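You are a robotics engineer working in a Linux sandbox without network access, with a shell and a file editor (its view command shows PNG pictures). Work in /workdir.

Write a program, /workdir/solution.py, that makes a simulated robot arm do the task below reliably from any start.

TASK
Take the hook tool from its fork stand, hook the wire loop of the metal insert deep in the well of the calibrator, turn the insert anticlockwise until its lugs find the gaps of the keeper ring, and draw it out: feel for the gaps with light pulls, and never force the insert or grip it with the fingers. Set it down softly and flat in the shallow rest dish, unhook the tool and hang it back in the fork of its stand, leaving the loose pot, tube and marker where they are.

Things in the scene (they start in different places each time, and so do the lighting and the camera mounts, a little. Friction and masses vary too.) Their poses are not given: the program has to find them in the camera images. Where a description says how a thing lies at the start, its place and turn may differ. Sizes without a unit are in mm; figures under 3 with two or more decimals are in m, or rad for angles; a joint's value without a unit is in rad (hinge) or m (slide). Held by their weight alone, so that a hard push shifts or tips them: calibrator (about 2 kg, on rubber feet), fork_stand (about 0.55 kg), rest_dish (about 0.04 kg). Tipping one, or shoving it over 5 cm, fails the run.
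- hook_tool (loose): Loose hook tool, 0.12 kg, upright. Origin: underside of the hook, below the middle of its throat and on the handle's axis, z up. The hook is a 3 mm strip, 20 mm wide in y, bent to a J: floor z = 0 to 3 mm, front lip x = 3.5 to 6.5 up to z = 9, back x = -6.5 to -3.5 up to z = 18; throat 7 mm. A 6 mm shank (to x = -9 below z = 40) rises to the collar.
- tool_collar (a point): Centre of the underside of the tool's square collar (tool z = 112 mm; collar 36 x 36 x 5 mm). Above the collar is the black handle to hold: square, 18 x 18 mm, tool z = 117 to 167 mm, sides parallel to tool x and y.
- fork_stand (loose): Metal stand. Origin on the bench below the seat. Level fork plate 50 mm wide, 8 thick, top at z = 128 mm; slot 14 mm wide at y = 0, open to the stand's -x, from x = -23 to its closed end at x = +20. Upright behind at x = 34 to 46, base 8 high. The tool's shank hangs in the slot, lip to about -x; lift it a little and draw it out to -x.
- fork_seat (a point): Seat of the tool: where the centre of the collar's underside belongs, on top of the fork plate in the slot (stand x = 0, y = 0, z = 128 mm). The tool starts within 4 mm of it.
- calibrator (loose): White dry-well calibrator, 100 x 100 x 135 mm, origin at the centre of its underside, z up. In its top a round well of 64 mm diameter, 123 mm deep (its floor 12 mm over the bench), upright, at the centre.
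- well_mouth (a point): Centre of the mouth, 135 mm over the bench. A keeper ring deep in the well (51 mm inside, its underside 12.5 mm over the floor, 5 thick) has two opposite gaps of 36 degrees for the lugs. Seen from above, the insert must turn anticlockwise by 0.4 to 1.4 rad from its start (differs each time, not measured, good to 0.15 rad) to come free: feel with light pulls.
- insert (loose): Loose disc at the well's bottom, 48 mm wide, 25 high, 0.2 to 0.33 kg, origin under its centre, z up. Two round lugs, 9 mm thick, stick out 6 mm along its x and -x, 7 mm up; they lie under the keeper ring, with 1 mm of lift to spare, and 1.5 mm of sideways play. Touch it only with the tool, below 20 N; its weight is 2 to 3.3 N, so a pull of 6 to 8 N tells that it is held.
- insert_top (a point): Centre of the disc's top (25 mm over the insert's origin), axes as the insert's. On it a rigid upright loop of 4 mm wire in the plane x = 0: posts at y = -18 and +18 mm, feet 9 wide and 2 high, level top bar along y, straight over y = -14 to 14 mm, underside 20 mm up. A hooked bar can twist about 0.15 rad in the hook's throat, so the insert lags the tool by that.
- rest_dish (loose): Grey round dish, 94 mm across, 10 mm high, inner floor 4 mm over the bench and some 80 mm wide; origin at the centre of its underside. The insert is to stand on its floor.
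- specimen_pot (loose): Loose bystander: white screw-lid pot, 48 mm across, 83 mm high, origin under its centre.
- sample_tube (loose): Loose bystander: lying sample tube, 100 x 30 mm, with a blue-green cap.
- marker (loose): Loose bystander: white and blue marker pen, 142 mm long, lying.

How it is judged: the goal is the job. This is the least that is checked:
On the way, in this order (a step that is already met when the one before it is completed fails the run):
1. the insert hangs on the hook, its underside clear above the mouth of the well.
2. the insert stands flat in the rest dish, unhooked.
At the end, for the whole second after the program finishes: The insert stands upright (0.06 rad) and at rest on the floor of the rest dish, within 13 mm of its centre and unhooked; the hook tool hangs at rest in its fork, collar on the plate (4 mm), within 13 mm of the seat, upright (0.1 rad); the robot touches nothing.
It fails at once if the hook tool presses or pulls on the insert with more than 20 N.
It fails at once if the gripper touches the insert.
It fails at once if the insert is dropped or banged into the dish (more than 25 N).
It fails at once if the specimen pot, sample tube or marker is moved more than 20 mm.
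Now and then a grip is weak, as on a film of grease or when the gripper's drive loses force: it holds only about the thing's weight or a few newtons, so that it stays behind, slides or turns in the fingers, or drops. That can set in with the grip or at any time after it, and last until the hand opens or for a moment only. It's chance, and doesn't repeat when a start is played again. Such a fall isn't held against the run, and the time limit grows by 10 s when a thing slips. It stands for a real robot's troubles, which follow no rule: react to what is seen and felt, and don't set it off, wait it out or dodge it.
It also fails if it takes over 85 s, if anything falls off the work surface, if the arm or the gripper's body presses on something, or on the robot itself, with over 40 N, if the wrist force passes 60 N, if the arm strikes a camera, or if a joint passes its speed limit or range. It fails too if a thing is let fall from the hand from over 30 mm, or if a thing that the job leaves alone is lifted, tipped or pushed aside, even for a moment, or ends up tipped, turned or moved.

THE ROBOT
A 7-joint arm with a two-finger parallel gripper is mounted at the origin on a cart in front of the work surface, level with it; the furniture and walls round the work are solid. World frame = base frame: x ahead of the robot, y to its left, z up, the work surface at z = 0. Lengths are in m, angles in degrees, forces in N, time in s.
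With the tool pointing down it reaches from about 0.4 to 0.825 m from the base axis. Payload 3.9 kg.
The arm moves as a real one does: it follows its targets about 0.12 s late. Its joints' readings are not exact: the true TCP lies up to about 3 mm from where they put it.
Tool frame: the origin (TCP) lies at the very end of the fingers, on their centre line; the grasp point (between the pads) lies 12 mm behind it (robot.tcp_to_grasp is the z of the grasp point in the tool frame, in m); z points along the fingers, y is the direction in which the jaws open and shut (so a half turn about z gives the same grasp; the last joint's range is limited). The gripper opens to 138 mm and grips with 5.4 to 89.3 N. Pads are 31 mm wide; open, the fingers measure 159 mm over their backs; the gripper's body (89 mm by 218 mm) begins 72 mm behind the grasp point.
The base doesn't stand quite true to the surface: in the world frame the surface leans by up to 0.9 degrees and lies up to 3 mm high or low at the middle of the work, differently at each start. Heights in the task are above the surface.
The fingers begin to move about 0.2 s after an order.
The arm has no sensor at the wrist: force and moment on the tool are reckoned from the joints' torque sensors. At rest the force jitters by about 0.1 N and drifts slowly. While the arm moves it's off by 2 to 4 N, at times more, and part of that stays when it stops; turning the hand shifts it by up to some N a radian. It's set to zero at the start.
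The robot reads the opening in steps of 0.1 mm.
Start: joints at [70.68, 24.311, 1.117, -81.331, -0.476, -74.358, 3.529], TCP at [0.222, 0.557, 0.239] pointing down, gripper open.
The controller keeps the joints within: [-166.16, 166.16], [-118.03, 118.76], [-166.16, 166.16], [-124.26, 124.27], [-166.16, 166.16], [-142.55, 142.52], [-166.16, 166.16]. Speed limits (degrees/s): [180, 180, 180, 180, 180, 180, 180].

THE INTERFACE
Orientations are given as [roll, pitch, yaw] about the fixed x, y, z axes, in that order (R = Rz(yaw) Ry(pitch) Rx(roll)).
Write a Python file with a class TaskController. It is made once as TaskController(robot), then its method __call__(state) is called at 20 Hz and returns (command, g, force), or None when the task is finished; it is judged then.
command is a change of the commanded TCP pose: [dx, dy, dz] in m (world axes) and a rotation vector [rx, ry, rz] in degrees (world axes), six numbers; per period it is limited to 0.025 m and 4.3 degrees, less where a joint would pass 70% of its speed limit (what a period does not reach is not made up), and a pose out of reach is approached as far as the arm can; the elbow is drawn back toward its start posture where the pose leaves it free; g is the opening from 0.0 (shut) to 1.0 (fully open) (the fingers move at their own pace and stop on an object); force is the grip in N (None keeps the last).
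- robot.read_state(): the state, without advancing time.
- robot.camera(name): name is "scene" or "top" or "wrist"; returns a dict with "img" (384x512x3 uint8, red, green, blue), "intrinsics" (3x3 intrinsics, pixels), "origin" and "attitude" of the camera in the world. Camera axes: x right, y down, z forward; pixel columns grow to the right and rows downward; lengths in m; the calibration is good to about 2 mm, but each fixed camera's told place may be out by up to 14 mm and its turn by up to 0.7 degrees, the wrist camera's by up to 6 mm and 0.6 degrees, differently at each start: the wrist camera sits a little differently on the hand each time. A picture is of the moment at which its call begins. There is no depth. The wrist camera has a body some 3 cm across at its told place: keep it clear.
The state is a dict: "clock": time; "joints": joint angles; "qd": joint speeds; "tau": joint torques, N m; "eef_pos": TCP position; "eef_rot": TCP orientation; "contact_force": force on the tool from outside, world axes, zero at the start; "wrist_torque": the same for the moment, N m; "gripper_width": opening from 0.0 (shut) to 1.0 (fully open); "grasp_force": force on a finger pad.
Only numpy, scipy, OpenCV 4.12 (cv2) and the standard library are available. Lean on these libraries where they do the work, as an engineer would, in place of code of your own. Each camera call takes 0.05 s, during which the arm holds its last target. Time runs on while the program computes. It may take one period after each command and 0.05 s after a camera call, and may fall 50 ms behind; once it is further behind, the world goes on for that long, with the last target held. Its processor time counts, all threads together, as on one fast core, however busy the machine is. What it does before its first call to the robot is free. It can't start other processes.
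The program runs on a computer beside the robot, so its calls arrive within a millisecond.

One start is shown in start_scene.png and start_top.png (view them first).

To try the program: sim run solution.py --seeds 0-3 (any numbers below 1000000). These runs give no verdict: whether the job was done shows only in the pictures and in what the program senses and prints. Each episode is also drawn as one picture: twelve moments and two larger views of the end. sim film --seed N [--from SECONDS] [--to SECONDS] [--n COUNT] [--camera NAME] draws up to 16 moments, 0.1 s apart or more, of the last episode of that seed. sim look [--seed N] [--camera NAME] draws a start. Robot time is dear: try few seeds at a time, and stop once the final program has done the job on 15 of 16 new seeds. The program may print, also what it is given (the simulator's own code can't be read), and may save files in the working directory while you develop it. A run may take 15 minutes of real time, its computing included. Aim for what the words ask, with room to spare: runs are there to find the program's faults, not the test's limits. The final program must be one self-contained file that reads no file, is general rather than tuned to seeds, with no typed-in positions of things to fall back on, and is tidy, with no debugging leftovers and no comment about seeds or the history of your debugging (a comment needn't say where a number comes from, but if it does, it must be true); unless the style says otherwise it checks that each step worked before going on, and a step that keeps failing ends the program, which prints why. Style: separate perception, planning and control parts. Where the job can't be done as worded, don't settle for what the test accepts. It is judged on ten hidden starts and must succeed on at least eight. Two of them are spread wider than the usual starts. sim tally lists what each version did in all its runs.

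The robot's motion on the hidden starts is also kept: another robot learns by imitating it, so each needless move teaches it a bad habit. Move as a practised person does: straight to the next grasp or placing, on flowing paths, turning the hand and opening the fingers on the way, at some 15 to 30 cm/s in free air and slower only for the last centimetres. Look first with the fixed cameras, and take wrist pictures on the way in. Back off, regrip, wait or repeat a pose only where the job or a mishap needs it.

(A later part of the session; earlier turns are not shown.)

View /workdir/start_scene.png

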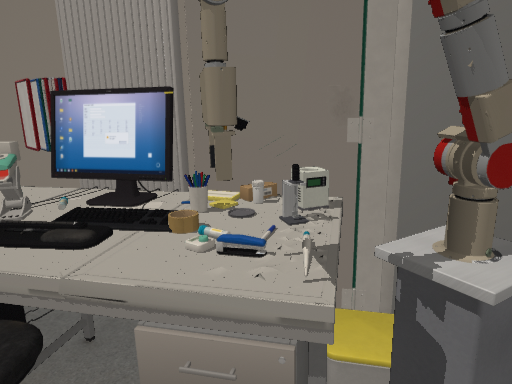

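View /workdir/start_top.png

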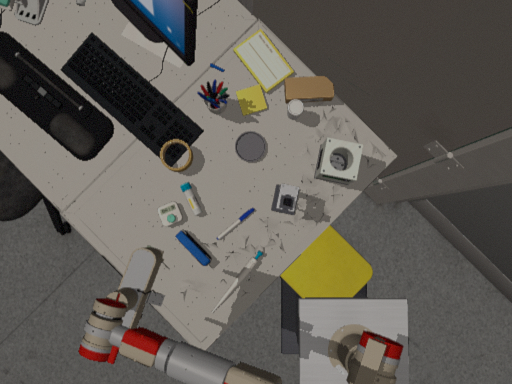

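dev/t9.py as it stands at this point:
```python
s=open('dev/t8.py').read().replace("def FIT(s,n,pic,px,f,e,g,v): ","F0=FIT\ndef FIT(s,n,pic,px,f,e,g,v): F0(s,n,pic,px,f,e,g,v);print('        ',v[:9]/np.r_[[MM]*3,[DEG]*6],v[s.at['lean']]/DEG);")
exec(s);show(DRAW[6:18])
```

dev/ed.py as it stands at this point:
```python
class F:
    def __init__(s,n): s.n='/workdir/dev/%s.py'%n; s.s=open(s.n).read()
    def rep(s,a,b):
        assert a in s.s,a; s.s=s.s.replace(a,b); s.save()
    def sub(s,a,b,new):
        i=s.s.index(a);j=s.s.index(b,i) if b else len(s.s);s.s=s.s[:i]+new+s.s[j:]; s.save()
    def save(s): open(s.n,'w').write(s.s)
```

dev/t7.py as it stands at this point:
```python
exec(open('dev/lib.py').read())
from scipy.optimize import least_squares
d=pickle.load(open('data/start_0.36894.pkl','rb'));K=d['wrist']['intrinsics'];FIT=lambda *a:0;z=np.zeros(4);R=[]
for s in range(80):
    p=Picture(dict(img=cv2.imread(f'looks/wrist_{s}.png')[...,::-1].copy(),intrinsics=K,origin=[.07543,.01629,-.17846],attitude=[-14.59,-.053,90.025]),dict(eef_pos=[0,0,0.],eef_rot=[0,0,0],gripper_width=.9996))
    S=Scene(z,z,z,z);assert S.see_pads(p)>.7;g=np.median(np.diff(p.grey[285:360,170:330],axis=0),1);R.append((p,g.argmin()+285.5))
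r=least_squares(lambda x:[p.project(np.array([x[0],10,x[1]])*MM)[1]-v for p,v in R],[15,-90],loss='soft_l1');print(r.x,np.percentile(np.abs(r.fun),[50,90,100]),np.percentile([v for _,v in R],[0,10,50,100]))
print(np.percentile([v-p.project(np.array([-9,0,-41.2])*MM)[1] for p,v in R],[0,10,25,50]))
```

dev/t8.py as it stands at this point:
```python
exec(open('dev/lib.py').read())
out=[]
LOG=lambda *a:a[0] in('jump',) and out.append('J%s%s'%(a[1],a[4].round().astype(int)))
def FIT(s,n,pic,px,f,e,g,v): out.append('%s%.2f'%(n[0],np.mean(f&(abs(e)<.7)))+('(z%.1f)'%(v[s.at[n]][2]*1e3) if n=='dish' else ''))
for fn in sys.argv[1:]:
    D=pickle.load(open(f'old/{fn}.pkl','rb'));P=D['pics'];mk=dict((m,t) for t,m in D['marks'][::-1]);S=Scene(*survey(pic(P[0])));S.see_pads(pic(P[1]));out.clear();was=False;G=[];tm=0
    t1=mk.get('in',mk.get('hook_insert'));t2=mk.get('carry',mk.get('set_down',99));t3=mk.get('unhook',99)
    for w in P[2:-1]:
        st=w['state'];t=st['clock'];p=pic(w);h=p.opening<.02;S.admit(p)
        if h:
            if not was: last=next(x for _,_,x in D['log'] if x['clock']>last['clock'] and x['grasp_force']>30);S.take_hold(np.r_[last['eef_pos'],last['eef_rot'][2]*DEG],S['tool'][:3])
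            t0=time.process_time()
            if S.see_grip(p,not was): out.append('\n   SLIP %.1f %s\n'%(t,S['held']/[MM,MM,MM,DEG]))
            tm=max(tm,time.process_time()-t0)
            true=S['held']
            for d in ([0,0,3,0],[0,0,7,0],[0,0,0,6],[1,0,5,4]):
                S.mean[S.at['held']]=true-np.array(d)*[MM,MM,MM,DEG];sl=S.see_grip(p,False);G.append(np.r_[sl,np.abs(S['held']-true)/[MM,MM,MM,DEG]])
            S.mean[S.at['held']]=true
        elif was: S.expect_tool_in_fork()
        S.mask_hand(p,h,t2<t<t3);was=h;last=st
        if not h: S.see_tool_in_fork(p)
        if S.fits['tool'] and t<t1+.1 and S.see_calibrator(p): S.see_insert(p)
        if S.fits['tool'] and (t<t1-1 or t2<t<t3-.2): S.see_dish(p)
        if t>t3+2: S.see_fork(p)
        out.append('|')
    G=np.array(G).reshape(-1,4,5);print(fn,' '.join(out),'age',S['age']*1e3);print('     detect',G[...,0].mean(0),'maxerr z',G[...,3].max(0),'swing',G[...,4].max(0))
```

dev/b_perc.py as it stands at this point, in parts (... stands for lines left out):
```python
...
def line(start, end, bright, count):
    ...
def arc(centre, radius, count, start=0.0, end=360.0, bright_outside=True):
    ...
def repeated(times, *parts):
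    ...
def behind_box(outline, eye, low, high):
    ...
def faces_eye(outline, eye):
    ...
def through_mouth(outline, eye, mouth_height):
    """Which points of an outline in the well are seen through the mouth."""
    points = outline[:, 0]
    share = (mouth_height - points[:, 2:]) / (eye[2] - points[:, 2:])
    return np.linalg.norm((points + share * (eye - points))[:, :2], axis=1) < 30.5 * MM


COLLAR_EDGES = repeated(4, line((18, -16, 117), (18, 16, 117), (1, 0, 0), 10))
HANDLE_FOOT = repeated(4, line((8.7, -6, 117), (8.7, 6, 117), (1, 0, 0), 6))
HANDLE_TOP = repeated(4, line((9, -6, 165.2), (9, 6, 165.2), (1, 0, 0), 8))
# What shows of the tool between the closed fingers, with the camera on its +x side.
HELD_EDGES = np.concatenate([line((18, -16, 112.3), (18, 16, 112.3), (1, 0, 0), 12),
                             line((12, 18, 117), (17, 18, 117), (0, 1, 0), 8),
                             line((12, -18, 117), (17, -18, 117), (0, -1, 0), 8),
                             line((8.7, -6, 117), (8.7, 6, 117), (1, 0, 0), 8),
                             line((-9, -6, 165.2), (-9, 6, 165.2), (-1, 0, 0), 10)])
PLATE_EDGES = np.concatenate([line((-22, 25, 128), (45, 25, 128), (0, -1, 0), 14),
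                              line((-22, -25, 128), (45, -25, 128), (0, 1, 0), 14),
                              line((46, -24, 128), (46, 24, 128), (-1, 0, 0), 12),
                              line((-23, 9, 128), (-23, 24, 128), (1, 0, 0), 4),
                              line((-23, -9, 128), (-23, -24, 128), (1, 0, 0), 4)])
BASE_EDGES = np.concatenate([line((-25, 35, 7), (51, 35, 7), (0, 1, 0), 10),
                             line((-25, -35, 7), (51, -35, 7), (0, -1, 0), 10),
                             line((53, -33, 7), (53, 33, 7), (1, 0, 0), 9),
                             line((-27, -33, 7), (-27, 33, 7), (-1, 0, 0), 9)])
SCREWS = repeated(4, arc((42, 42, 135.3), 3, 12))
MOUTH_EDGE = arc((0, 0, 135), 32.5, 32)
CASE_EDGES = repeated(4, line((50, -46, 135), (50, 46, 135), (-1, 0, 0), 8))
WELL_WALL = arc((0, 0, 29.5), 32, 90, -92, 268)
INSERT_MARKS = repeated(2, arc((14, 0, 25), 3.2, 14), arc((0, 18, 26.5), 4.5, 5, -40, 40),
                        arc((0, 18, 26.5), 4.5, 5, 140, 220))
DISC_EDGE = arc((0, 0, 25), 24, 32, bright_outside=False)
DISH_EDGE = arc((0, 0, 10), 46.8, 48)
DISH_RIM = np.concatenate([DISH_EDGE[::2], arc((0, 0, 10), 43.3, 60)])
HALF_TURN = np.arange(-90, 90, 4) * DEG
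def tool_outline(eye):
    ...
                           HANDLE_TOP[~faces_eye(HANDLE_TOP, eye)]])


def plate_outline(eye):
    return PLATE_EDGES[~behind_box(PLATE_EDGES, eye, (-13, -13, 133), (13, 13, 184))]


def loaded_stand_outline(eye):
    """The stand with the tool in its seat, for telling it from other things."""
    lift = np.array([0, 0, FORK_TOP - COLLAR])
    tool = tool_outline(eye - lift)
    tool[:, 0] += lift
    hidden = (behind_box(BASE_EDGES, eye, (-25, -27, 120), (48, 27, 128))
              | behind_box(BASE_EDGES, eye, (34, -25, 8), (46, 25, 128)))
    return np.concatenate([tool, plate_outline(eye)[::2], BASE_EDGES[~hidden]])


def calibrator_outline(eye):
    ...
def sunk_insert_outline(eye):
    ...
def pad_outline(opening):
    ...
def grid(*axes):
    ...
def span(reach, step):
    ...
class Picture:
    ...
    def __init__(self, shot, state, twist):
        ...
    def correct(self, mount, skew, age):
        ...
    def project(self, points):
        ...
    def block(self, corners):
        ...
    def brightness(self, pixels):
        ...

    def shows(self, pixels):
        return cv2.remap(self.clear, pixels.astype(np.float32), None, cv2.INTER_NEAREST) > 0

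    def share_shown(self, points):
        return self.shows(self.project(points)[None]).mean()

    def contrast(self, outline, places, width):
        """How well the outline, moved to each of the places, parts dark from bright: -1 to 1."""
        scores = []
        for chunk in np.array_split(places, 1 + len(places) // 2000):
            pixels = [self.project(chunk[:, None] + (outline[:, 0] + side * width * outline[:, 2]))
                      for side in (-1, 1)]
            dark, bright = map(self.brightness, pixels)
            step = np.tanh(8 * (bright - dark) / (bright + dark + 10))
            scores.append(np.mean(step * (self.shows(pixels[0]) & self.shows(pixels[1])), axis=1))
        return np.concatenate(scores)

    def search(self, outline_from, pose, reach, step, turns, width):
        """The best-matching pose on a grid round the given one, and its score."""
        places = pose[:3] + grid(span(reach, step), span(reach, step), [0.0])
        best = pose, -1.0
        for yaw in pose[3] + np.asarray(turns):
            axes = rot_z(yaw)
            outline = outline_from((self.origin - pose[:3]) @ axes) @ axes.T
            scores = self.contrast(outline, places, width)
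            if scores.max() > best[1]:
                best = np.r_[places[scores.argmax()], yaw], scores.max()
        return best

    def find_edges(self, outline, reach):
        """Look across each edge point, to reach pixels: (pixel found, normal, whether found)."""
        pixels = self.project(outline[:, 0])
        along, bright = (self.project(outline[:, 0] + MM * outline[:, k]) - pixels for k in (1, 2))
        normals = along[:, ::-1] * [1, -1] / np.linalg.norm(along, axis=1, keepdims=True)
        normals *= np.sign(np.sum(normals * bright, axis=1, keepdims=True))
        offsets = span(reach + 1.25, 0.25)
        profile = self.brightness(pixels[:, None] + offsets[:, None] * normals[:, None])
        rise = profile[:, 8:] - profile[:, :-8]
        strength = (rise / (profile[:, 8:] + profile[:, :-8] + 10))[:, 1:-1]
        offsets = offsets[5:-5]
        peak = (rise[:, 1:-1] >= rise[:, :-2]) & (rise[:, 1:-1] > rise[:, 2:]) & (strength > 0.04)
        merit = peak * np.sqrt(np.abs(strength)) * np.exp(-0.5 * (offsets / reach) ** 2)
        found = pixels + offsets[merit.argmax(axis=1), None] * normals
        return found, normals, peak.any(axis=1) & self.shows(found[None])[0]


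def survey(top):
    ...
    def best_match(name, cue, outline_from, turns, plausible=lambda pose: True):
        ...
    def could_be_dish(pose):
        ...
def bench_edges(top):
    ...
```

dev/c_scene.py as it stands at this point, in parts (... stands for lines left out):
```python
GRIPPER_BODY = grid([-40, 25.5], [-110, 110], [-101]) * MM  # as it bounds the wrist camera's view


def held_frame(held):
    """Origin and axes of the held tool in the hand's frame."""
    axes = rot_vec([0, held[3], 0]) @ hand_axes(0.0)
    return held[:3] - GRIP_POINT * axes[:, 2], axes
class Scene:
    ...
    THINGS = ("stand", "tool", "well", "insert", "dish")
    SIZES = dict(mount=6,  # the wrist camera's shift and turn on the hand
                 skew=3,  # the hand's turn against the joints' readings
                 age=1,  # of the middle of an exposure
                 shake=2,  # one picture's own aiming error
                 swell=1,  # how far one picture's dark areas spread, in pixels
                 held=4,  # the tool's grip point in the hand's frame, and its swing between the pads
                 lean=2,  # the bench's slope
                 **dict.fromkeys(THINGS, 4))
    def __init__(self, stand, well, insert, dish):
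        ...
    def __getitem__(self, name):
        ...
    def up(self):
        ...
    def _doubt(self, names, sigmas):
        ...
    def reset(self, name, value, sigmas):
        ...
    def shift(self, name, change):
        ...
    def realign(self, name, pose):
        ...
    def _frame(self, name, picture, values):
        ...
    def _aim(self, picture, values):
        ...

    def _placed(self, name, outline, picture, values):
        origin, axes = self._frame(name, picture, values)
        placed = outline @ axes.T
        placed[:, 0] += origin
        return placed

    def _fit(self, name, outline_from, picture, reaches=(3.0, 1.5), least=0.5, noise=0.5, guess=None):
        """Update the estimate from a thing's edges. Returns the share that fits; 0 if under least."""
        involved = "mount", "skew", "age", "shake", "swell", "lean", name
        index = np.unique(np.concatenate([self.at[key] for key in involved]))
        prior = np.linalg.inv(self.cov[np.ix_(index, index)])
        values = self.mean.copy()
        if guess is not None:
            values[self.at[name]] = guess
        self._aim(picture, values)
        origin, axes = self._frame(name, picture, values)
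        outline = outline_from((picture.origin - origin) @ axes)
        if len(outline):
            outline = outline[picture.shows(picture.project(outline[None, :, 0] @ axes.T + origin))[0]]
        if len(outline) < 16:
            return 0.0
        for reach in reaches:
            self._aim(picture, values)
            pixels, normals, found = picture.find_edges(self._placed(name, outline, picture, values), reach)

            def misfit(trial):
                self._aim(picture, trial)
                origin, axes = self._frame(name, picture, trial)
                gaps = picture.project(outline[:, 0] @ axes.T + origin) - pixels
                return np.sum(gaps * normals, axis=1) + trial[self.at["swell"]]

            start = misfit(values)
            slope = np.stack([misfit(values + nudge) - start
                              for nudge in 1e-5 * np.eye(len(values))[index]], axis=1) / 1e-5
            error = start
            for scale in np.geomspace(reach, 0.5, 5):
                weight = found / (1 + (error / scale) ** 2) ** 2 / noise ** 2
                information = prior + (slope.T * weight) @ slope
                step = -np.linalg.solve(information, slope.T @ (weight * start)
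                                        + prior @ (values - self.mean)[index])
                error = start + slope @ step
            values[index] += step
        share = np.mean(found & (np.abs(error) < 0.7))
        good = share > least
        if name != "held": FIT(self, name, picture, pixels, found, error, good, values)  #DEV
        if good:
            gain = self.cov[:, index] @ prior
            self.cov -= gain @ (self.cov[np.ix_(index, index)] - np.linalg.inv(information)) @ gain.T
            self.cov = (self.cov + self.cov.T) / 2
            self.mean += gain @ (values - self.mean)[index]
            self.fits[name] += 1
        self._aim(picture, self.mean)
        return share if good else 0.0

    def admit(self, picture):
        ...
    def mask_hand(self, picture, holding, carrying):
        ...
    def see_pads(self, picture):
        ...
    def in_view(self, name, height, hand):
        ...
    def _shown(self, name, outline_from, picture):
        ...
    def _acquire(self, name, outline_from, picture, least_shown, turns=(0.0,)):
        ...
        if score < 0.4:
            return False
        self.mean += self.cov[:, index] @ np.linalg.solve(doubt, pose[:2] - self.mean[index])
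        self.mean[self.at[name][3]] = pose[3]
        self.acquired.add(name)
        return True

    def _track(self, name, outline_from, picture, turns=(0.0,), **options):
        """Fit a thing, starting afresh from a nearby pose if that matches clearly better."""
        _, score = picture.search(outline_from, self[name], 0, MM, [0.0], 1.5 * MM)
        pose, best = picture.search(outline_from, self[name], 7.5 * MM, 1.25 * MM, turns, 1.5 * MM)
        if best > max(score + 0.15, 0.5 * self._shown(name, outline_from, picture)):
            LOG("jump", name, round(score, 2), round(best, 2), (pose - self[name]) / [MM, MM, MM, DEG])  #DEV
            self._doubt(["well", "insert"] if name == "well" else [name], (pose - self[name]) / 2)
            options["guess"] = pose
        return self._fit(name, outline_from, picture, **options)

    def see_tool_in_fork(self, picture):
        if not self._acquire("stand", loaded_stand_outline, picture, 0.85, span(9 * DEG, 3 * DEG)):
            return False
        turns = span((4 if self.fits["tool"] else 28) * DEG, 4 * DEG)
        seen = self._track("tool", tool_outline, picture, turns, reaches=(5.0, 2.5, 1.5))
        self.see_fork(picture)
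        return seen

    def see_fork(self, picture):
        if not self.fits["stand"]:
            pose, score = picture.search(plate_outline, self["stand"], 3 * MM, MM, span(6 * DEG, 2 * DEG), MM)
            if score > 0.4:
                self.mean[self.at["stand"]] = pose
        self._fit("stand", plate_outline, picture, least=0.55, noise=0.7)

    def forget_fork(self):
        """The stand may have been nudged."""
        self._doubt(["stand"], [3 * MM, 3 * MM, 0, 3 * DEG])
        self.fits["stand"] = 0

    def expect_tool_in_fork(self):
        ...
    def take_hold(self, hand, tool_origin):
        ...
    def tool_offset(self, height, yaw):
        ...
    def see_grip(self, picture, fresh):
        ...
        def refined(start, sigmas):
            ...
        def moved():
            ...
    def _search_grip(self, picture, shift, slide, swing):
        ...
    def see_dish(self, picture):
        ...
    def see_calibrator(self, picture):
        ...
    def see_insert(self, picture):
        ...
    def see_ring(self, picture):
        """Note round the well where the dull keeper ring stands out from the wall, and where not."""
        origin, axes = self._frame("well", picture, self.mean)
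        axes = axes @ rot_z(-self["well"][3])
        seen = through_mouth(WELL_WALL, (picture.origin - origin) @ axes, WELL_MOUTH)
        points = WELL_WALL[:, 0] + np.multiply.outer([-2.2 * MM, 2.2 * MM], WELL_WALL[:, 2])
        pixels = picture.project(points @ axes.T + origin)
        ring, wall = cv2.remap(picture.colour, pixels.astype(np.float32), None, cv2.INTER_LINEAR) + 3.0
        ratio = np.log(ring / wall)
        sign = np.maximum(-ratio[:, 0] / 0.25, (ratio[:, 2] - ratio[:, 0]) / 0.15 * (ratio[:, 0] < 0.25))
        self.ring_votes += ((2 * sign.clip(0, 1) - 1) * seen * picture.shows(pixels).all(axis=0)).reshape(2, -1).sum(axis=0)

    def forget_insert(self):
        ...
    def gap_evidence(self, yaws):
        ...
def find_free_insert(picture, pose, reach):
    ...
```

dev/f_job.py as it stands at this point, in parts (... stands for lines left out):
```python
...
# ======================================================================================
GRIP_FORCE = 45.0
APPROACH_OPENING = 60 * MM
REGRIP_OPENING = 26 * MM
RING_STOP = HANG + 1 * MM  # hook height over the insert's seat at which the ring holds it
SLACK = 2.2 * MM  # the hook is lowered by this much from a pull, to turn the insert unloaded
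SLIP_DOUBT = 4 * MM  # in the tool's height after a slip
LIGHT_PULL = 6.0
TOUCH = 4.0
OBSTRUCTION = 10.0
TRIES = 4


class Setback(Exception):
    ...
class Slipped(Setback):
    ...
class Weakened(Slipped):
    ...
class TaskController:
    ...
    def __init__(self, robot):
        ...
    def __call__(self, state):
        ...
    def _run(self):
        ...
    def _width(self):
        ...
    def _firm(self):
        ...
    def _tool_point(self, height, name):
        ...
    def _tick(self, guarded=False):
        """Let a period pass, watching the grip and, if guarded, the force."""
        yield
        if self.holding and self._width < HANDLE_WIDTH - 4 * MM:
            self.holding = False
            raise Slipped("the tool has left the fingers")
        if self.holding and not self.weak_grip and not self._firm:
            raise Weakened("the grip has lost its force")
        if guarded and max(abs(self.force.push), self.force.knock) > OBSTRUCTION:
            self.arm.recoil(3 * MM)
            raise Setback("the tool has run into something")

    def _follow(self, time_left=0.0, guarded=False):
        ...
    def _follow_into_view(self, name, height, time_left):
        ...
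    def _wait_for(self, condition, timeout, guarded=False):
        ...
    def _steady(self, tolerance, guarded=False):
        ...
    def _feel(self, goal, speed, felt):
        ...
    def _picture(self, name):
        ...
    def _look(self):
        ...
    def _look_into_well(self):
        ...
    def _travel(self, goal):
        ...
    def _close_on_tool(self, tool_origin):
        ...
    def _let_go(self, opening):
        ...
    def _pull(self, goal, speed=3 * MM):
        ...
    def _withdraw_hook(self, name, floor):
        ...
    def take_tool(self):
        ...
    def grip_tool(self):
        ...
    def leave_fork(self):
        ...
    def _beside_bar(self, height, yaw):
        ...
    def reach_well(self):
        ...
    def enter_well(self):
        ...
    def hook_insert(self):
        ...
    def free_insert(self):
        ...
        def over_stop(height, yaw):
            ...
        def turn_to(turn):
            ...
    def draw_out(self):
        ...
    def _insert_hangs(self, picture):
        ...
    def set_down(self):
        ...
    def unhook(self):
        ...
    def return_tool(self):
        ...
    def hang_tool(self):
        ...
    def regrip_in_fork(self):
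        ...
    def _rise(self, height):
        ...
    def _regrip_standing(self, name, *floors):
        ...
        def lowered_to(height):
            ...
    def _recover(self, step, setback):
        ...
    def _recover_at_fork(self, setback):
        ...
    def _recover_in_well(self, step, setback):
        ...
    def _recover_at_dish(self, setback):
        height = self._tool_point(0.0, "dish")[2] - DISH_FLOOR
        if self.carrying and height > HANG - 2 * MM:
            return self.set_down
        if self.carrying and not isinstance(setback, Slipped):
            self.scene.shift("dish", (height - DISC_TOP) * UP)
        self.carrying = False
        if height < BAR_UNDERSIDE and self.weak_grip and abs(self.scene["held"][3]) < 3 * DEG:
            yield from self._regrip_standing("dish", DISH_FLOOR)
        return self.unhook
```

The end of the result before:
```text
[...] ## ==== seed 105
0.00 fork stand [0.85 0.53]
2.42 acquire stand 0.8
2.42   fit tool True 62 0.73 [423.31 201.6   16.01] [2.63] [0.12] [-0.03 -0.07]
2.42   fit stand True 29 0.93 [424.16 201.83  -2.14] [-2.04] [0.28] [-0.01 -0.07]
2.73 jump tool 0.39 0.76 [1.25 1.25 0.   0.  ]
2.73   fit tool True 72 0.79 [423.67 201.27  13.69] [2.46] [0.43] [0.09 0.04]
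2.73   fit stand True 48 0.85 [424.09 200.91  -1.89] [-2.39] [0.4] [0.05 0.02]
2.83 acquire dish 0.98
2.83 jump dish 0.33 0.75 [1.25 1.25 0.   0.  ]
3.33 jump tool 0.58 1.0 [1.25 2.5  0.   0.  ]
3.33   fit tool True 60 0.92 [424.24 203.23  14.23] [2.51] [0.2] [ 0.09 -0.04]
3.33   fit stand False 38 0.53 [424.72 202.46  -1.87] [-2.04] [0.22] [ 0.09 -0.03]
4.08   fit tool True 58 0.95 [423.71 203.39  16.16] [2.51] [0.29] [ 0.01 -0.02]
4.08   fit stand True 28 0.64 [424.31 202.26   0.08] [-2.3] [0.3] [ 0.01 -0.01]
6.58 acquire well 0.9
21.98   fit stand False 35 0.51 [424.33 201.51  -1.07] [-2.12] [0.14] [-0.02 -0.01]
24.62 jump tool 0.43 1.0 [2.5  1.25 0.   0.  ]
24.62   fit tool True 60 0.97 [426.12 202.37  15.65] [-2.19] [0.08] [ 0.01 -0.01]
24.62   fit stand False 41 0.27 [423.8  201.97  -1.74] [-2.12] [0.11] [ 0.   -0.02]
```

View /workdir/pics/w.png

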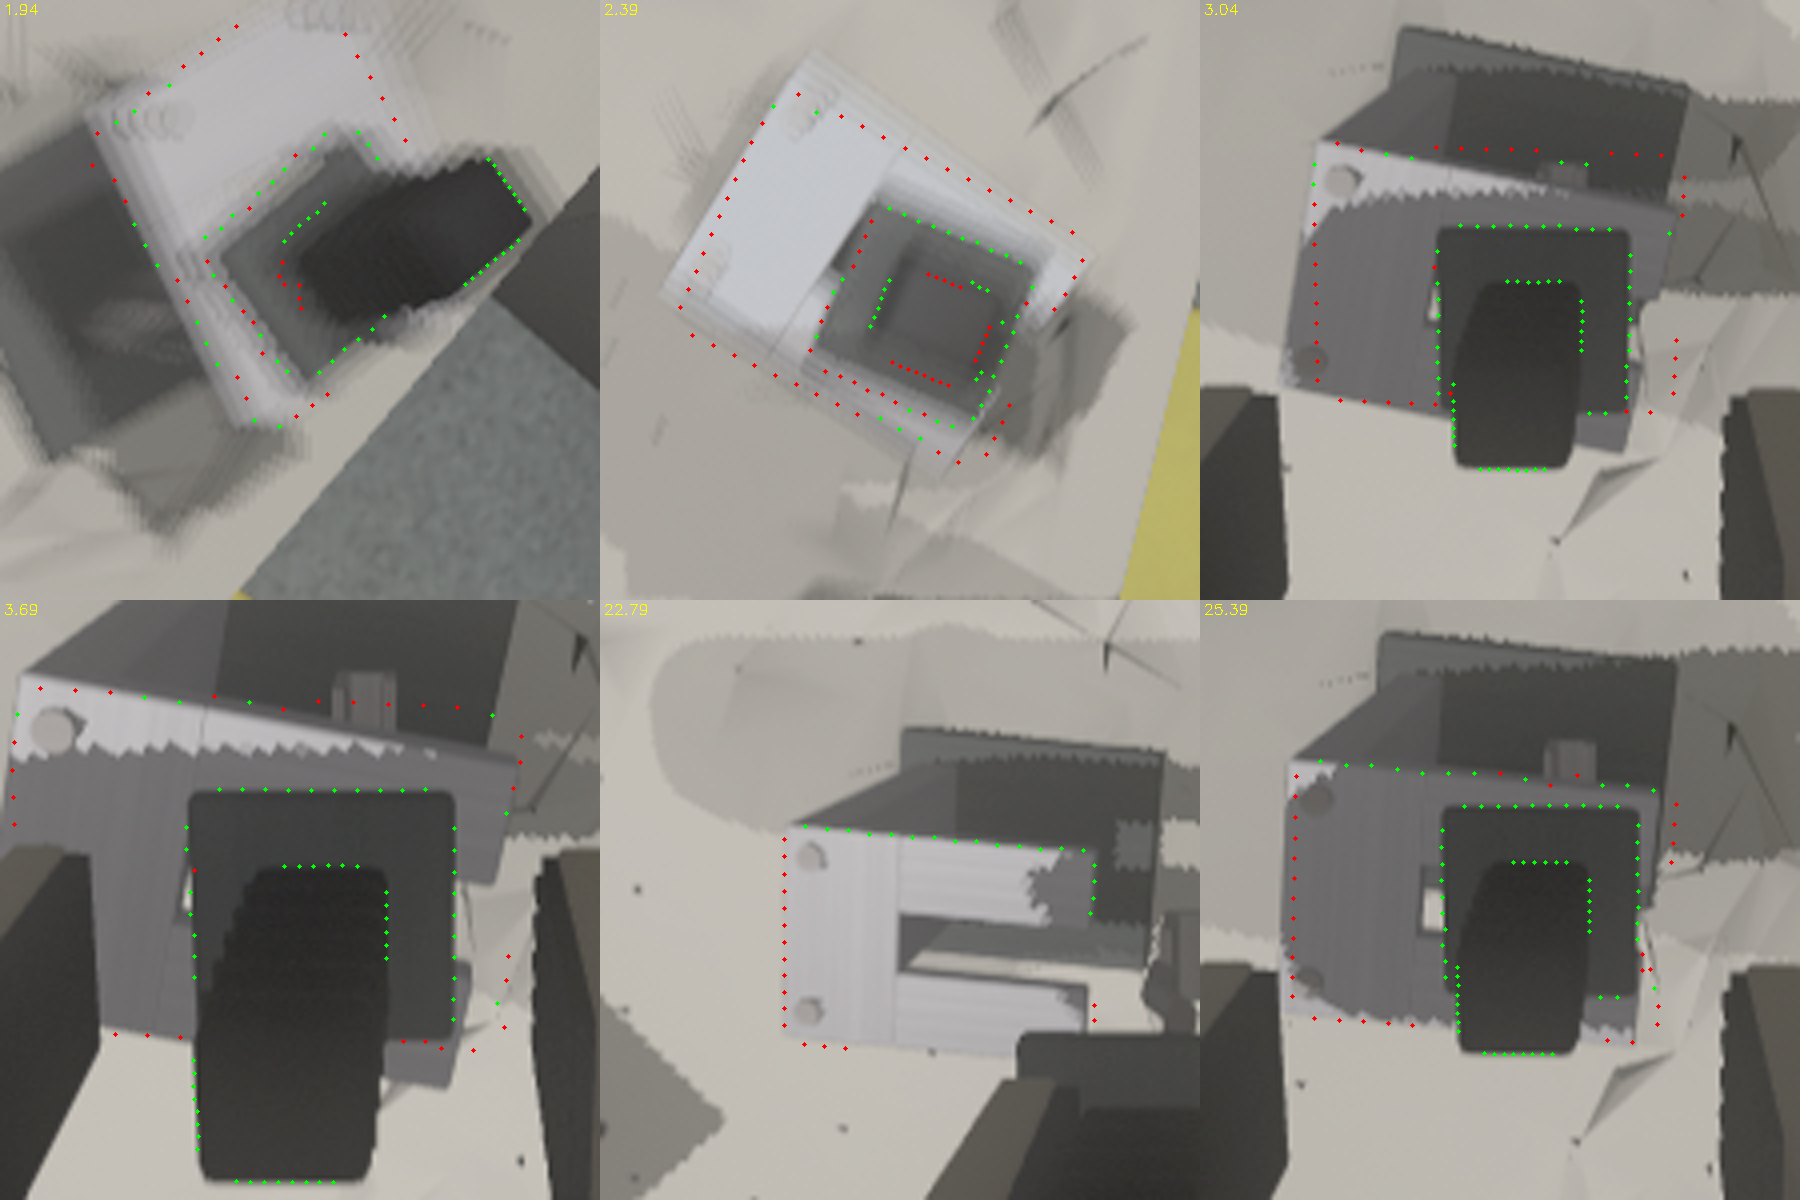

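```bash
cd /workdir; export OMP_NUM_THREADS=1; for s in 100 101 102 103 104 105; do cp data/s$s.pkl old/c$s.pkl; done
cat > dev/t9.py <<'E'
exec(open('dev/lib.py').read())
out=[]
LOG=lambda *a:a[0] in('jump',) and out.append('J%s'%(a[1][0]))
def FIT(s,n,pic,px,f,e,g,v): out.append('%s%d%s'%(n[0],100*np.mean(f&(abs(e)<.7)),'' if g else '!'))
for fn in sys.argv[1:]:
    D=pickle.load(open(f'old/{fn}.pkl','rb'));P=D['pics'];mk=dict((m,t) for t,m in D['marks'][::-1]);S=Scene(*survey(pic(P[0])));S.see_pads(pic(P[1]));out.clear();was=False;T=[];tm=0
    t1=mk.get('in',mk.get('hook_insert'));t2=mk.get('carry',mk.get('set_down',99));t3=mk.get('unhook',99)
    for w in P[2:]:
        st=w['state'];t=st['clock'];p=pic(w);h=p.opening<.02;S.admit(p);t0=time.process_time()
        if h:
            if not was: last=next(x for _,_,x in D['log'] if x['clock']>last['clock'] and x['grasp_force']>25);S.take_hold(np.r_[last['eef_pos'],last['eef_rot'][2]*DEG],S['tool'][:3]);sg=S['stand'];tg=S['tool'];h0=S['held']
            if S.see_grip(p,not was): out.append('SLIP %.1f %s'%(t,S['held']/[MM,MM,MM,DEG]))
            if not was: h0=S['held']-h0
        elif was: S.expect_tool_in_fork()
        S.mask_hand(p,h,t2<t<t3);was=h;last=st
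        if not h: S.see_tool_in_fork(p); T+= [S['tool']]*(t<5)
        tm=max(tm,time.process_time()-t0)
        if S.fits['tool'] and t<t1+.1 and S.see_calibrator(p): S.see_insert(p)
        if S.fits['tool'] and (t<t1-1 or t2<t<t3-.2): S.see_dish(p)
        if t>t3+1.3 and h: S.realign('stand',sg);S.see_fork(p,*([] if 'empty_plate_outline' not in globals() else [empty_plate_outline]));sr=S['stand']
        out.append('|')
    U=[MM,MM,MM,DEG]
    print(fn,' '.join(out).replace(' |','|'),'age',S['age']*1e3,'cpu %.3f'%tm);print('     tool err',np.array([np.linalg.norm((x-T[-1])[:3]) for x in T[:-1]])/MM,'held corr',h0/U,'stand grasp-final',(sg-S['stand'])/U,'ret-final',(sr-S['stand'])/U)
E
ALL="b3 b4 b5 b6 b7 b9 b10 b11 b12 b13 b14 c100 c101 c102 c103 c104 c105"; python3 dev/t9.py $ALL > data/before.txt
cd dev; python3 - <<'E'
from ed import F
f=F('b_perc')
f.rep('''BASE_EDGES = np''','''SLOT_EDGES = np.concatenate([line((-19, 7, 128), (19, 7, 128), (0, 1, 0), 10),
                             line((-19, -7, 128), (19, -7, 128), (0, -1, 0), 10),
                             line((20, -6, 128), (20, 6, 128), (1, 0, 0), 4)])
BASE_EDGES = np''')
f.rep('''def loaded_stand_outline''','''def empty_plate_outline(eye):
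    return np.concatenate([PLATE_EDGES, SLOT_EDGES])


def loaded_stand_outline''')
f.rep('''    def contrast(self, outline, places, width):
        """How well the outline, moved to each of the places, parts dark from bright: -1 to 1."""''','''    def contrast(self, outline, places, width, signed=True):
        """How well the outline, moved to each of the places, parts dark from bright: -1 to 1.

        Here and below, if not signed, either side of an edge may be the brighter one.
        """''')
f.rep('''            scores.append(np.mean(step *''','''            step = step if signed else np.abs(step)
            scores.append(np.mean(step *''')
f.rep("turns, width):","turns, width, signed=True):")
f.rep("self.contrast(outline, places, width)","self.contrast(outline, places, width, signed)")
f.rep("def find_edges(self, outline, reach):","def find_edges(self, outline, reach, signed=True):")
f.rep('''        strength = (rise''','''        rise = rise if signed else np.abs(rise)
        strength = (rise''')
f=F('c_scene')
f.rep('''least=0.5, noise=0.5, guess=None):''','''least=0.5, noise=0.5,
             guess=None, signed=True):''')
f.rep("picture.find_edges(self._placed(name, outline, picture, values), reach)","picture.find_edges(placed, reach, signed)")
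f.rep("            pixels, normals, found =","            placed = self._placed(name, outline, picture, values)\n            pixels, normals, found =")
f.rep('''            error = start
''','''            blur = EXPOSURE * slope[:, index.searchsorted(self.at["age"][0])]
            error = start
''')
f.rep("** 2 / noise ** 2","** 2 / (noise ** 2 + blur ** 2)")
f.rep('''GRIPPER_BODY =''','''EXPOSURE = 0.02  # edges count less the further they move across the picture in this time
GRIPPER_BODY =''')
f.rep('''turns=(0.0,), **options):''','''turns=(0.0,), signed=True, **options):''')
f.rep("0, MM, [0.0], 1.5 * MM)","0, MM, [0.0], 1.5 * MM, signed)")
f.rep("1.25 * MM, turns, 1.5 * MM)","1.25 * MM, turns, 1.5 * MM, signed)")
f.rep("picture, **options)\n","picture, signed=signed, **options)\n")
f.sub("    def see_fork(self, picture):","    def forget_fork",'''    def see_fork(self, picture, outline_from=empty_plate_outline):
        turns = span((2 if self.fits["stand"] > 1 else 12) * DEG, 2 * DEG)
        self._track("stand", outline_from, picture, turns, signed=False, noise=0.7)

''')
f.rep("        self.see_fork(picture)\n","        self.see_fork(picture, plate_outline)\n")
E
cd ..; python3 dev/t9.py $ALL > data/after.txt; cat data/before.txt; echo; cat data/after.txt
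```

```text
b3 Jt t91 s97| t80 s78 Jd d84| t85 s36! Jd d86| t93 s37! d69| d65| w93 i81 Jd d61| w95 i93| w83 i100| w91||||| d39!| d47||| s38!| Jt t95 s17!| age [-0.59] cpu 0.040
     tool err [1.87 1.69 1.03] held corr [ 0.15 -0.67 -0.46  0.05] stand grasp-final [-0.06 -0.06 -0.07 -0.  ] ret-final [-0.06 -0.06 -0.07  0.01]
b4 t96 s86| t61 s66| t83 s34!| t84 s28!|| w100 i100| w100 i100 Jd d92| w97 i95| w95||||| Jd d82| d79||| s61| t76 s58| age [0.7] cpu 0.033
     tool err [2.23 1.39 1.  ] held corr [ 0.01 -0.42  0.16 -0.14] stand grasp-final [ 0.3   0.64  1.9  -0.11] ret-final [ 0.12  0.12  0.72 -0.08]
b5 || Jt t94 s93| t94 s92| t93 s83| t86 s75| t68 s55| Jd d84| d77| w100 i93 Jd d29!| w100 i94| w100|||||| Jd d93||| s69| t93 s37!| age [2.53] cpu 0.037
     tool err [6.34 6.34 0.87 1.13 1.44 1.49] held corr [ 0.23 -0.73 -0.38  0.03] stand grasp-final [ 0.62 -0.39  1.04 -0.07] ret-final [ 0.04  0.05 -0.01  0.  ]
b6 t98 s75 Jd d93| t96 s60 d95| Jt t96 s58| t94 s71|| w97 i88| Jw w95 i100| w100 i100| w95 i100|||||| d94||| s63| Jt t90 s53!| age [1.03] cpu 0.038
     tool err [1.99 1.32 0.78] held corr [ 0.14 -0.46 -0.18  0.14] stand grasp-final [-0.22  0.14  2.07 -0.07] ret-final [ 0.02  0.05 -0.05  0.  ]
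b7 t89 s94| t87 s95 Jd d91| t93 s31! d13!| t91 s18!|| w100| w96 i97| w100 i100| w95|||||| d91||| s71| Jt t100 s46!| age [1.55] cpu 0.034
     tool err [1.95 1.08 0.75] held corr [ 0.08 -0.62 -0.31 -0.04] stand grasp-final [-0.43  0.38 -0.14  0.2 ] ret-final [ 0.06 -0.06 -0.   -0.  ]
b9 t86 s60| t83 s43! Jd d66| t91 s17! Jd d89| t94 s39! d89| d86| w97| w100 i81| w97 i100| w91|||||| d82||| s85| Jt t96 s63| age [4.2] cpu 0.036
     tool err [2.02 1.36 1.19] held corr [ 0.14 -0.34  0.04  0.07] stand grasp-final [ 0.13  0.67  3.44 -0.01] ret-final [-0.04 -0.65  0.94  0.1 ]
b10 t88 s97| t94 s88| Jt t81 s90| Jt t89 s80|| w86| w100 i87| Jw w91 i97| w95 i100||||| Jd d90| d81||| s91| Jt t80 s90| age [1.08] cpu 0.037
     tool err [0.83 0.7  1.03] held corr [ 0.21 -0.11 -0.61  0.1 ] stand grasp-final [-0.22  0.5   0.96 -0.05] ret-final [ 0.39 -0.25 -0.7  -0.03]
b11 t69 s36! d22!| Jt t95 s70 Jd d55| t92 s72 d70| d66| d69| Jt t76 s13! d77| t91 s10! d71| d66| w69 i83 d34!| Jw w77 i83 d30!| Jw w95 i100| w100|||||| Jd d74||| s41!| t91 s33!| age [11.86] cpu 0.032
     tool err [2.98 1.79] held corr [-0.04 -0.45  0.16 -0.11] stand grasp-final [ 0.05  0.14 -0.28 -0.04] ret-final [ 0.05  0.14 -0.28 -0.  ]
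b12 t88 s100 Jd d79| t95 s68| t85 s48!|||| w97 i97 Jd d59| w97 i94| w100| SLIP 12.3 [  0.22  -0.64 -10.13   0.28]||||| d91||| s66| t100 s82| age [1.98] cpu 0.033
     tool err [1.71 0.59] held corr [ 0.32 -0.57 -0.39  0.16] stand grasp-final [-0.15  0.47  0.98  0.15] ret-final [-0.19  0.03  0.79 -0.01]
b13 Jt t95 s89 w97 i100| t91 s95 w100| t90 s63 Jd d94| t91 s65 d85| d86| d92| w100 Jd d88| w100 i97 d82| w96 i91| w91 i100||||| Jd d91| d85||| s65| Jt t95 s56| age [0.19] cpu 0.034
     tool err [1.45 1.49 1.08] held corr [ 0.13 -0.52  0.12  0.05] stand grasp-final [ 0.08  0.57  0.97 -0.11] ret-final [ 0.02  0.45 -0.02 -0.05]
b14 t86 s96| t81 s89| t81 s48!| t75 s70|| w95 d53| w100 i89 d53| w94 i97| w95 i100||||| Jd d40| d78||| s75| t88 s60| age [0.33] cpu 0.037
     tool err [2.72 2.07 1.83] held corr [-0.1  -0.38 -0.21 -0.01] stand grasp-final [ 0.25  0.02  2.97 -0.09] ret-final [-0.05 -0.36  1.32  0.03]
c100 t77 s33!| Jt t52 s10!| Jt t96 s17!| Jt t94 s21!||| w86 i96| w100 i100| w100 i95||||| d35!| d72||| s51!| t96 s31!| age [6.8] cpu 0.035
     tool err [13.46  8.65  5.14] held corr [-0.04 -0.62 -0.95  0.13] stand grasp-final [ 0.17 -0.08 -0.18  0.  ] ret-final [ 0.17 -0.08 -0.18  0.  ]
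c101 Jt t100 s95 d90| t73 s97 d84| t70 s48! w95| t79 s53!|| Jw w97| w90 i95| w91 i100| w87|||||| d96||| s97| t93 s82| age [1.86] cpu 0.035
     tool err [2.57 2.53 1.78] held corr [ 0.11 -0.46 -0.45  0.13] stand grasp-final [-0.29  0.74  2.63 -0.01] ret-final [ 0.02 -0.18  1.49 -0.05]
c102 Jt t85 s46! Jd d71| t76 s35!| Jt t79 s23!|| w97 i88| w95 i97| w100 i97| w100|||||| d75||| s90| t86 s63| age [0.93] cpu 0.031
     tool err [2.9  0.68] held corr [-0.04 -0.69 -0.13  0.01] stand grasp-final [-3.28 -0.59  1.67  0.07] ret-final [-0.68  0.15  1.31 -0.15]
c103 t83 s77| t79 s37!| t76 s39! Jd d42| t77 s64|| w94 i87 Jd d71| Jw w97 i97 d61| w100 i97| w100 i94||||| d69| d94||| s80| t90 s70| age [0.06] cpu 0.032
     tool err [1.28 2.13 1.12] held corr [-0.25 -0.57  0.03 -0.23] stand grasp-final [-0.34 -0.48  1.88 -0.2 ] ret-final [-0.28 -0.18  0.1  -0.02]
c104 t96 s100 w100| t86 s65 Jd d90| t94 s75 d91| d89| Jw w100 Jd d92| w100 i96 d90| w100 i100| w91 i100||||| Jd d95| d93||| s74| Jt t94 s63| age [0.28] cpu 0.032
     tool err [1.52 1.15] held corr [-0.11 -0.46  0.   -0.1 ] stand grasp-final [-0.35 -0.02  2.25 -0.13] ret-final [-0.18 -0.26  1.16 -0.04]
c105 t72 s93| Jt t79 s85 Jd d59| Jt t91 s52! d86| t94 s64 d69| d86| w95| w97 i85| w94 i92| w100|||||| d93||| s54!| Jt t87 s29!| age [2.21] cpu 0.032
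     tool err [3.25 3.18 2.08] held corr [ 0.22 -0.35 -0.37  0.04] stand grasp-final [ 0.04  0.   -0.07 -0.09] ret-final [ 0.04  0.   -0.07  0.  ]

b3 Jt t67 s70| t81 s76 Jd d84| t88 s63 d85| t93 s70 d66| d72| w95 i85 d60| w100 i93| w86 i100| w91||||| d46| d44||| s71| Jt t91 s56| age [-0.16] cpu 0.042
     tool err [2.02 1.45 1.03] held corr [ 0.11 -0.67 -0.2  -0.04] stand grasp-final [-0.19  0.05  0.05  0.03] ret-final [-0.1  -0.14 -0.09  0.08]
b4 t88 s58| t75 s91| t100 s60| t96 s90|| w93 i83| w100 i100 Jd d94| w100 i97| w100||||| Jd d79| d84||| s76| Jt t85 s70| age [0.19] cpu 0.040
     tool err [1.44 1.48 1.01] held corr [-0.09 -0.42  0.36 -0.13] stand grasp-final [-0.8   0.42  0.14 -0.13] ret-final [-0.16 -0.33  1.25 -0.06]
b5 || Jt t94 s89| t96 s92| t88 s75| t78 s58| t68 s60| Jd d87| d76| w79 i33! Jd d31!| w100 i72| w100|||||| Jd d88||| s64| t86 s62| age [1.59] cpu 0.035
     tool err [4.29 4.29 2.2  1.82 1.71 1.19] held corr [ 0.06 -0.57  0.11 -0.  ] stand grasp-final [ 0.18 -0.38  1.27 -0.09] ret-final [ 0.21 -0.02  0.14 -0.02]
b6 t96 Js s22! Jd d96| t88 s65 d97| t98 s79| t92 s85|| w93 i88| w97 i100| w100 i100| w95 i100|||||| d93||| s75| Jt t91 s75| age [1.9] cpu 0.043
     tool err [1.23 1.29 0.7 ] held corr [ 0.12 -0.43 -0.16  0.14] stand grasp-final [ 0.16  0.41 -0.34 -0.01] ret-final [-0.03  0.06 -0.65  0.02]
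b7 t89 s75| t76 Js s79 Jd d88| t78 s92 d13!| t82 s81|| w81| w93 i94| w94 i100| w100|||||| d91||| s89| t98 s82| age [1.1] cpu 0.043
     tool err [2.43 2.05 1.24] held corr [-0.2  -0.54  0.37 -0.22] stand grasp-final [ 0.44 -0.71 -0.46 -0.02] ret-final [ 0.08 -0.23 -0.66 -0.01]
b9 t86 Js s52| t83 s73 Jd d64| t91 s65 d89| t94 s89 d88| d88| w93| w89 i81| w97 i100| w91|||||| d84||| s73| Jt t95 s78| age [4.9] cpu 0.041
     tool err [0.6  0.76 0.6 ] held corr [ 0.03 -0.39 -0.03  0.02] stand grasp-final [-0.23  0.04  0.42  0.  ] ret-final [-0.16 -0.53  0.48 -0.01]
b10 t85 s87| t90 s92| Jt t76 s90| Jt t94 s92|| w74| w79 i87| w88 i97| w95 i100||||| d90| d82||| s85| Jt t78 s90| age [0.7] cpu 0.041
     tool err [1.11 0.65 0.48] held corr [ 0.17 -0.19 -0.44  0.05] stand grasp-final [-0.18  0.07  0.3  -0.13] ret-final [ 0.04 -0.44  0.81 -0.08]
b11 t45! s60| t70 s64 Jd d58| t91 s82 d71| d71| d71| Jt t77 Js s63 d77| t84 s58 d70| d67| w75 i85 d20!| w60 i91 d28!| w100 i100| w95|||||| Jd d70||| Js s68| t86 s62| age [8.66] cpu 0.039
     tool err [4.49 1.27] held corr [-0.18 -0.39  0.19 -0.14] stand grasp-final [-4.49 -0.68  1.96  0.14] ret-final [0.16 0.48 1.76 0.08]
b12 t90 s77| t90 s92| t84 s93|||| w97 i100 Jd d47| w94 i94| w100| SLIP 12.3 [  0.24  -0.67 -10.16   0.23]|||| d48| d55||| s93| t98 s95| age [1.96] cpu 0.038
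     tool err [1.31 1.39] held corr [ 0.33 -0.55 -0.44  0.17] stand grasp-final [ 0.08 -0.05  0.2   0.09] ret-final [ 0.01 -0.12  1.05  0.02]
b13 Jt t91 s33! w86 i100| t84 Js s66 w100| t65 s60 Jd d96| t89 s65 d88| d88| d92| w100 d88| w100 i97 d85| w96 i91| w91 i100||||| Jd d91| d82||| s80| Jt t94 s97| age [1.56] cpu 0.037
     tool err [1.53 2.34 1.84] held corr [ 0.1  -0.51  0.37  0.02] stand grasp-final [-0.47  0.46  0.96 -0.34] ret-final [-0.16  0.09  0.47 -0.18]
b14 t88 s61| t83 s79| t86 s65| t77 s75|| w93 Jd d59| w97 i89 d54| w94 i97| w95 i100||||| Jd d42| d81||| s80| t90 s53| age [0.51] cpu 0.040
     tool err [1.27 1.31 0.78] held corr [-0.1  -0.36 -0.19 -0.02] stand grasp-final [ 0.08  0.76 -0.19  0.01] ret-final [-0.07  0.11 -0.46  0.02]
c100 t56 s30!| t55 s37!| t91 Js s90| t94 s86||| w92 i100| w100 i100| w100 i100||||| d21!| d78||| Js s77| Jt t96 s72| age [8.54] cpu 0.042
     tool err [2.66 2.63 0.43] held corr [-0.15 -0.25 -0.32  0.04] stand grasp-final [-0.99  2.   -0.35 -2.11] ret-final [ 0.08  0.03  0.03 -0.23]
c101 Jt t87 s63 d98| t85 s83 d94| t86 s80 w62| t87 s78|| Jw w89| w70 i82| w91 i100| w87|||||| d96||| s96| t90 s82| age [0.08] cpu 0.042
     tool err [2.03 2.09 0.92] held corr [-0.08 -0.62  0.02 -0.08] stand grasp-final [-0.61 -0.02  1.71 -0.17] ret-final [-0.19 -0.4   1.57 -0.1 ]
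c102 Jt t50 s68 Jd d85| Jt t78 s64| t92 s55|| w91 i84| w100 i97| w97 i100| w100|||||| d75||| s78| Jt t90 Js s70| age [1.28] cpu 0.042
     tool err [4.35 1.44] held corr [-0.04 -0.61 -0.01  0.  ] stand grasp-final [0.21 0.16 0.15 0.46] ret-final [-0.08  0.39  0.29  0.4 ]
c103 t79 s66| t66 s79| Jt t74 s75 Jd d45| t76 s82|| w100 i79 Jd d71| Jw w95 i100 d72| w100 i97| w100 i94||||| d73| d92||| s87| t90 s73| age [1.93] cpu 0.043
     tool err [3.85 3.28 2.04] held corr [-0.04 -0.57 -0.1  -0.11] stand grasp-final [-0.77 -0.51  1.72 -0.14] ret-final [-0.77 -0.39  1.47 -0.02]
c104 t90 s72 w83| t83 s75 Jd d90| t94 s85 d91| d89| w83 d92| w100 i96 d90| w100 i97| w91 i100||||| Jd d89| d94||| s90| Jt t83 s90| age [0.57] cpu 0.044
     tool err [0.61 1.04] held corr [-0.21 -0.5   0.06 -0.14] stand grasp-final [-0.1  -0.23  1.16 -0.09] ret-final [-0.21 -0.4   1.2   0.02]
c105 t70 s78| t83 s70 Jd d57| t98 s81 d89| t94 s75 d78| d87| w91| w94 i82| w94 i92| w100|||||| d89||| s63| Jt t98 s73| age [4.81] cpu 0.042
     tool err [0.95 0.75 0.95] held corr [ 0.08 -0.27 -0.03  0.01] stand grasp-final [ 0.37  1.21 -0.67 -0.21] ret-final [ 0.4   0.18 -1.1  -0.11]
```

```bash
cd /workdir/dev; python3 - <<'E'
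from ed import F
f=F('f_job')
f.rep("self.arm.recoil(3 * MM)","self.arm.recoil(BACK_OFF)")
f.rep("LIGHT_PULL = 6.0","BACK_OFF = 3 * MM  # from an obstruction\nLIGHT_PULL = 6.0")
f.rep('''            self.scene.shift("dish", (height - DISC_TOP) * UP)''','''            self.scene.shift("dish", (height - BACK_OFF - DISC_TOP) * UP)  # the hook has met the disc''')
f.rep("        if self.carrying and height > HANG - 2 * MM:","        if self.carrying and height > HANG + (-2 * MM if isinstance(setback, Slipped) else BACK_OFF):")
f=F('c_scene')
f.rep('''        self.ring_votes += ((2 * sign.clip(0, 1) - 1) * seen * picture.shows(pixels).all(axis=0)).reshape(2, -1).sum(axis=0)
''','''        votes = (2 * sign.clip(0, 1) - 1) * seen * picture.shows(pixels).all(axis=0)
        self.ring_votes += votes.reshape(2, -1).sum(axis=0)
''')
E
cd ..; cat dev/[a-f]_*.py | grep -v '#DEV' > solution.py; python3 - <<'E'
import ast,re,collections
s=open('solution.py').read();t=ast.parse(s)
c=collections.Counter(re.findall(r'[A-Za-z_]\w*',s))
names={n.name for n in ast.walk(t) if isinstance(n,(ast.FunctionDef,ast.ClassDef))}|{n.id for n in ast.walk(t) if isinstance(n,ast.Name) and isinstance(n.ctx,ast.Store)}|{n.attr for n in ast.walk(t) if isinstance(n,ast.Attribute) and isinstance(n.ctx,ast.Store)}
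print('once',[n for n in names if c[n]<2]);print('long',[(i+1,len(l)) for i,l in enumerate(s.split('\n')) if len(l)>120]);print(len(s.split('\n')))
E
grep -n -i -e 'LOG(' -e 'MARK(' -e 'FIT(' -e seed -e debug -e 'open(' solution.py | grep -v -e '_fit(' -e 'np.log('; sim run solution.py --seeds 200-203
```

```text
once ['TaskController', '__getitem__', '__call__']
long []
1475
444:            def misfit(trial):
450:            start = misfit(values)
451:            slope = np.stack([misfit(values + nudge) - start
seed 200: ran (30.46 s, 0.51 s of it while the program computed)
  peaks (forces smoothed over 0.04 s; joint_speed as a share of its limit): {'wrist_N': 10.19, 'joint_speed': 0.34}
  printed:
    grip_tool: the grip has lost its force
    Done: the insert stands in the dish and the tool hangs in its fork.
seed 201: ran (25.92 s, 0.53 s of it while the program computed)
  peaks (forces smoothed over 0.04 s; joint_speed as a share of its limit): {'wrist_N': 9.14, 'joint_speed': 0.39}
  printed:
    Done: the insert stands in the dish and the tool hangs in its fork.
seed 202: ran (26.45 s, 0.55 s of it while the program computed)
  peaks (forces smoothed over 0.04 s; joint_speed as a share of its limit): {'wrist_N': 8.46, 'joint_speed': 0.33}
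  printed:
    Done: the insert stands in the dish and the tool hangs in its fork.
seed 203: ran (30.47 s, 0.47 s of it while the program computed)
  peaks (forces smoothed over 0.04 s; joint_speed as a share of its limit): {'wrist_N': 7.73, 'joint_speed': 0.37}
  printed:
    leave_fork: the grip has lost its force
    Done: the insert stands in the dish and the tool hangs in its fork.
seed 200 drawn, picture: /workdir/pics/film_40_200.png
seed 201 drawn, picture: /workdir/pics/film_40_201.png
seed 202 drawn, picture: /workdir/pics/film_40_202.png
seed 203 drawn, picture: /workdir/pics/film_40_203.png
4 run
```

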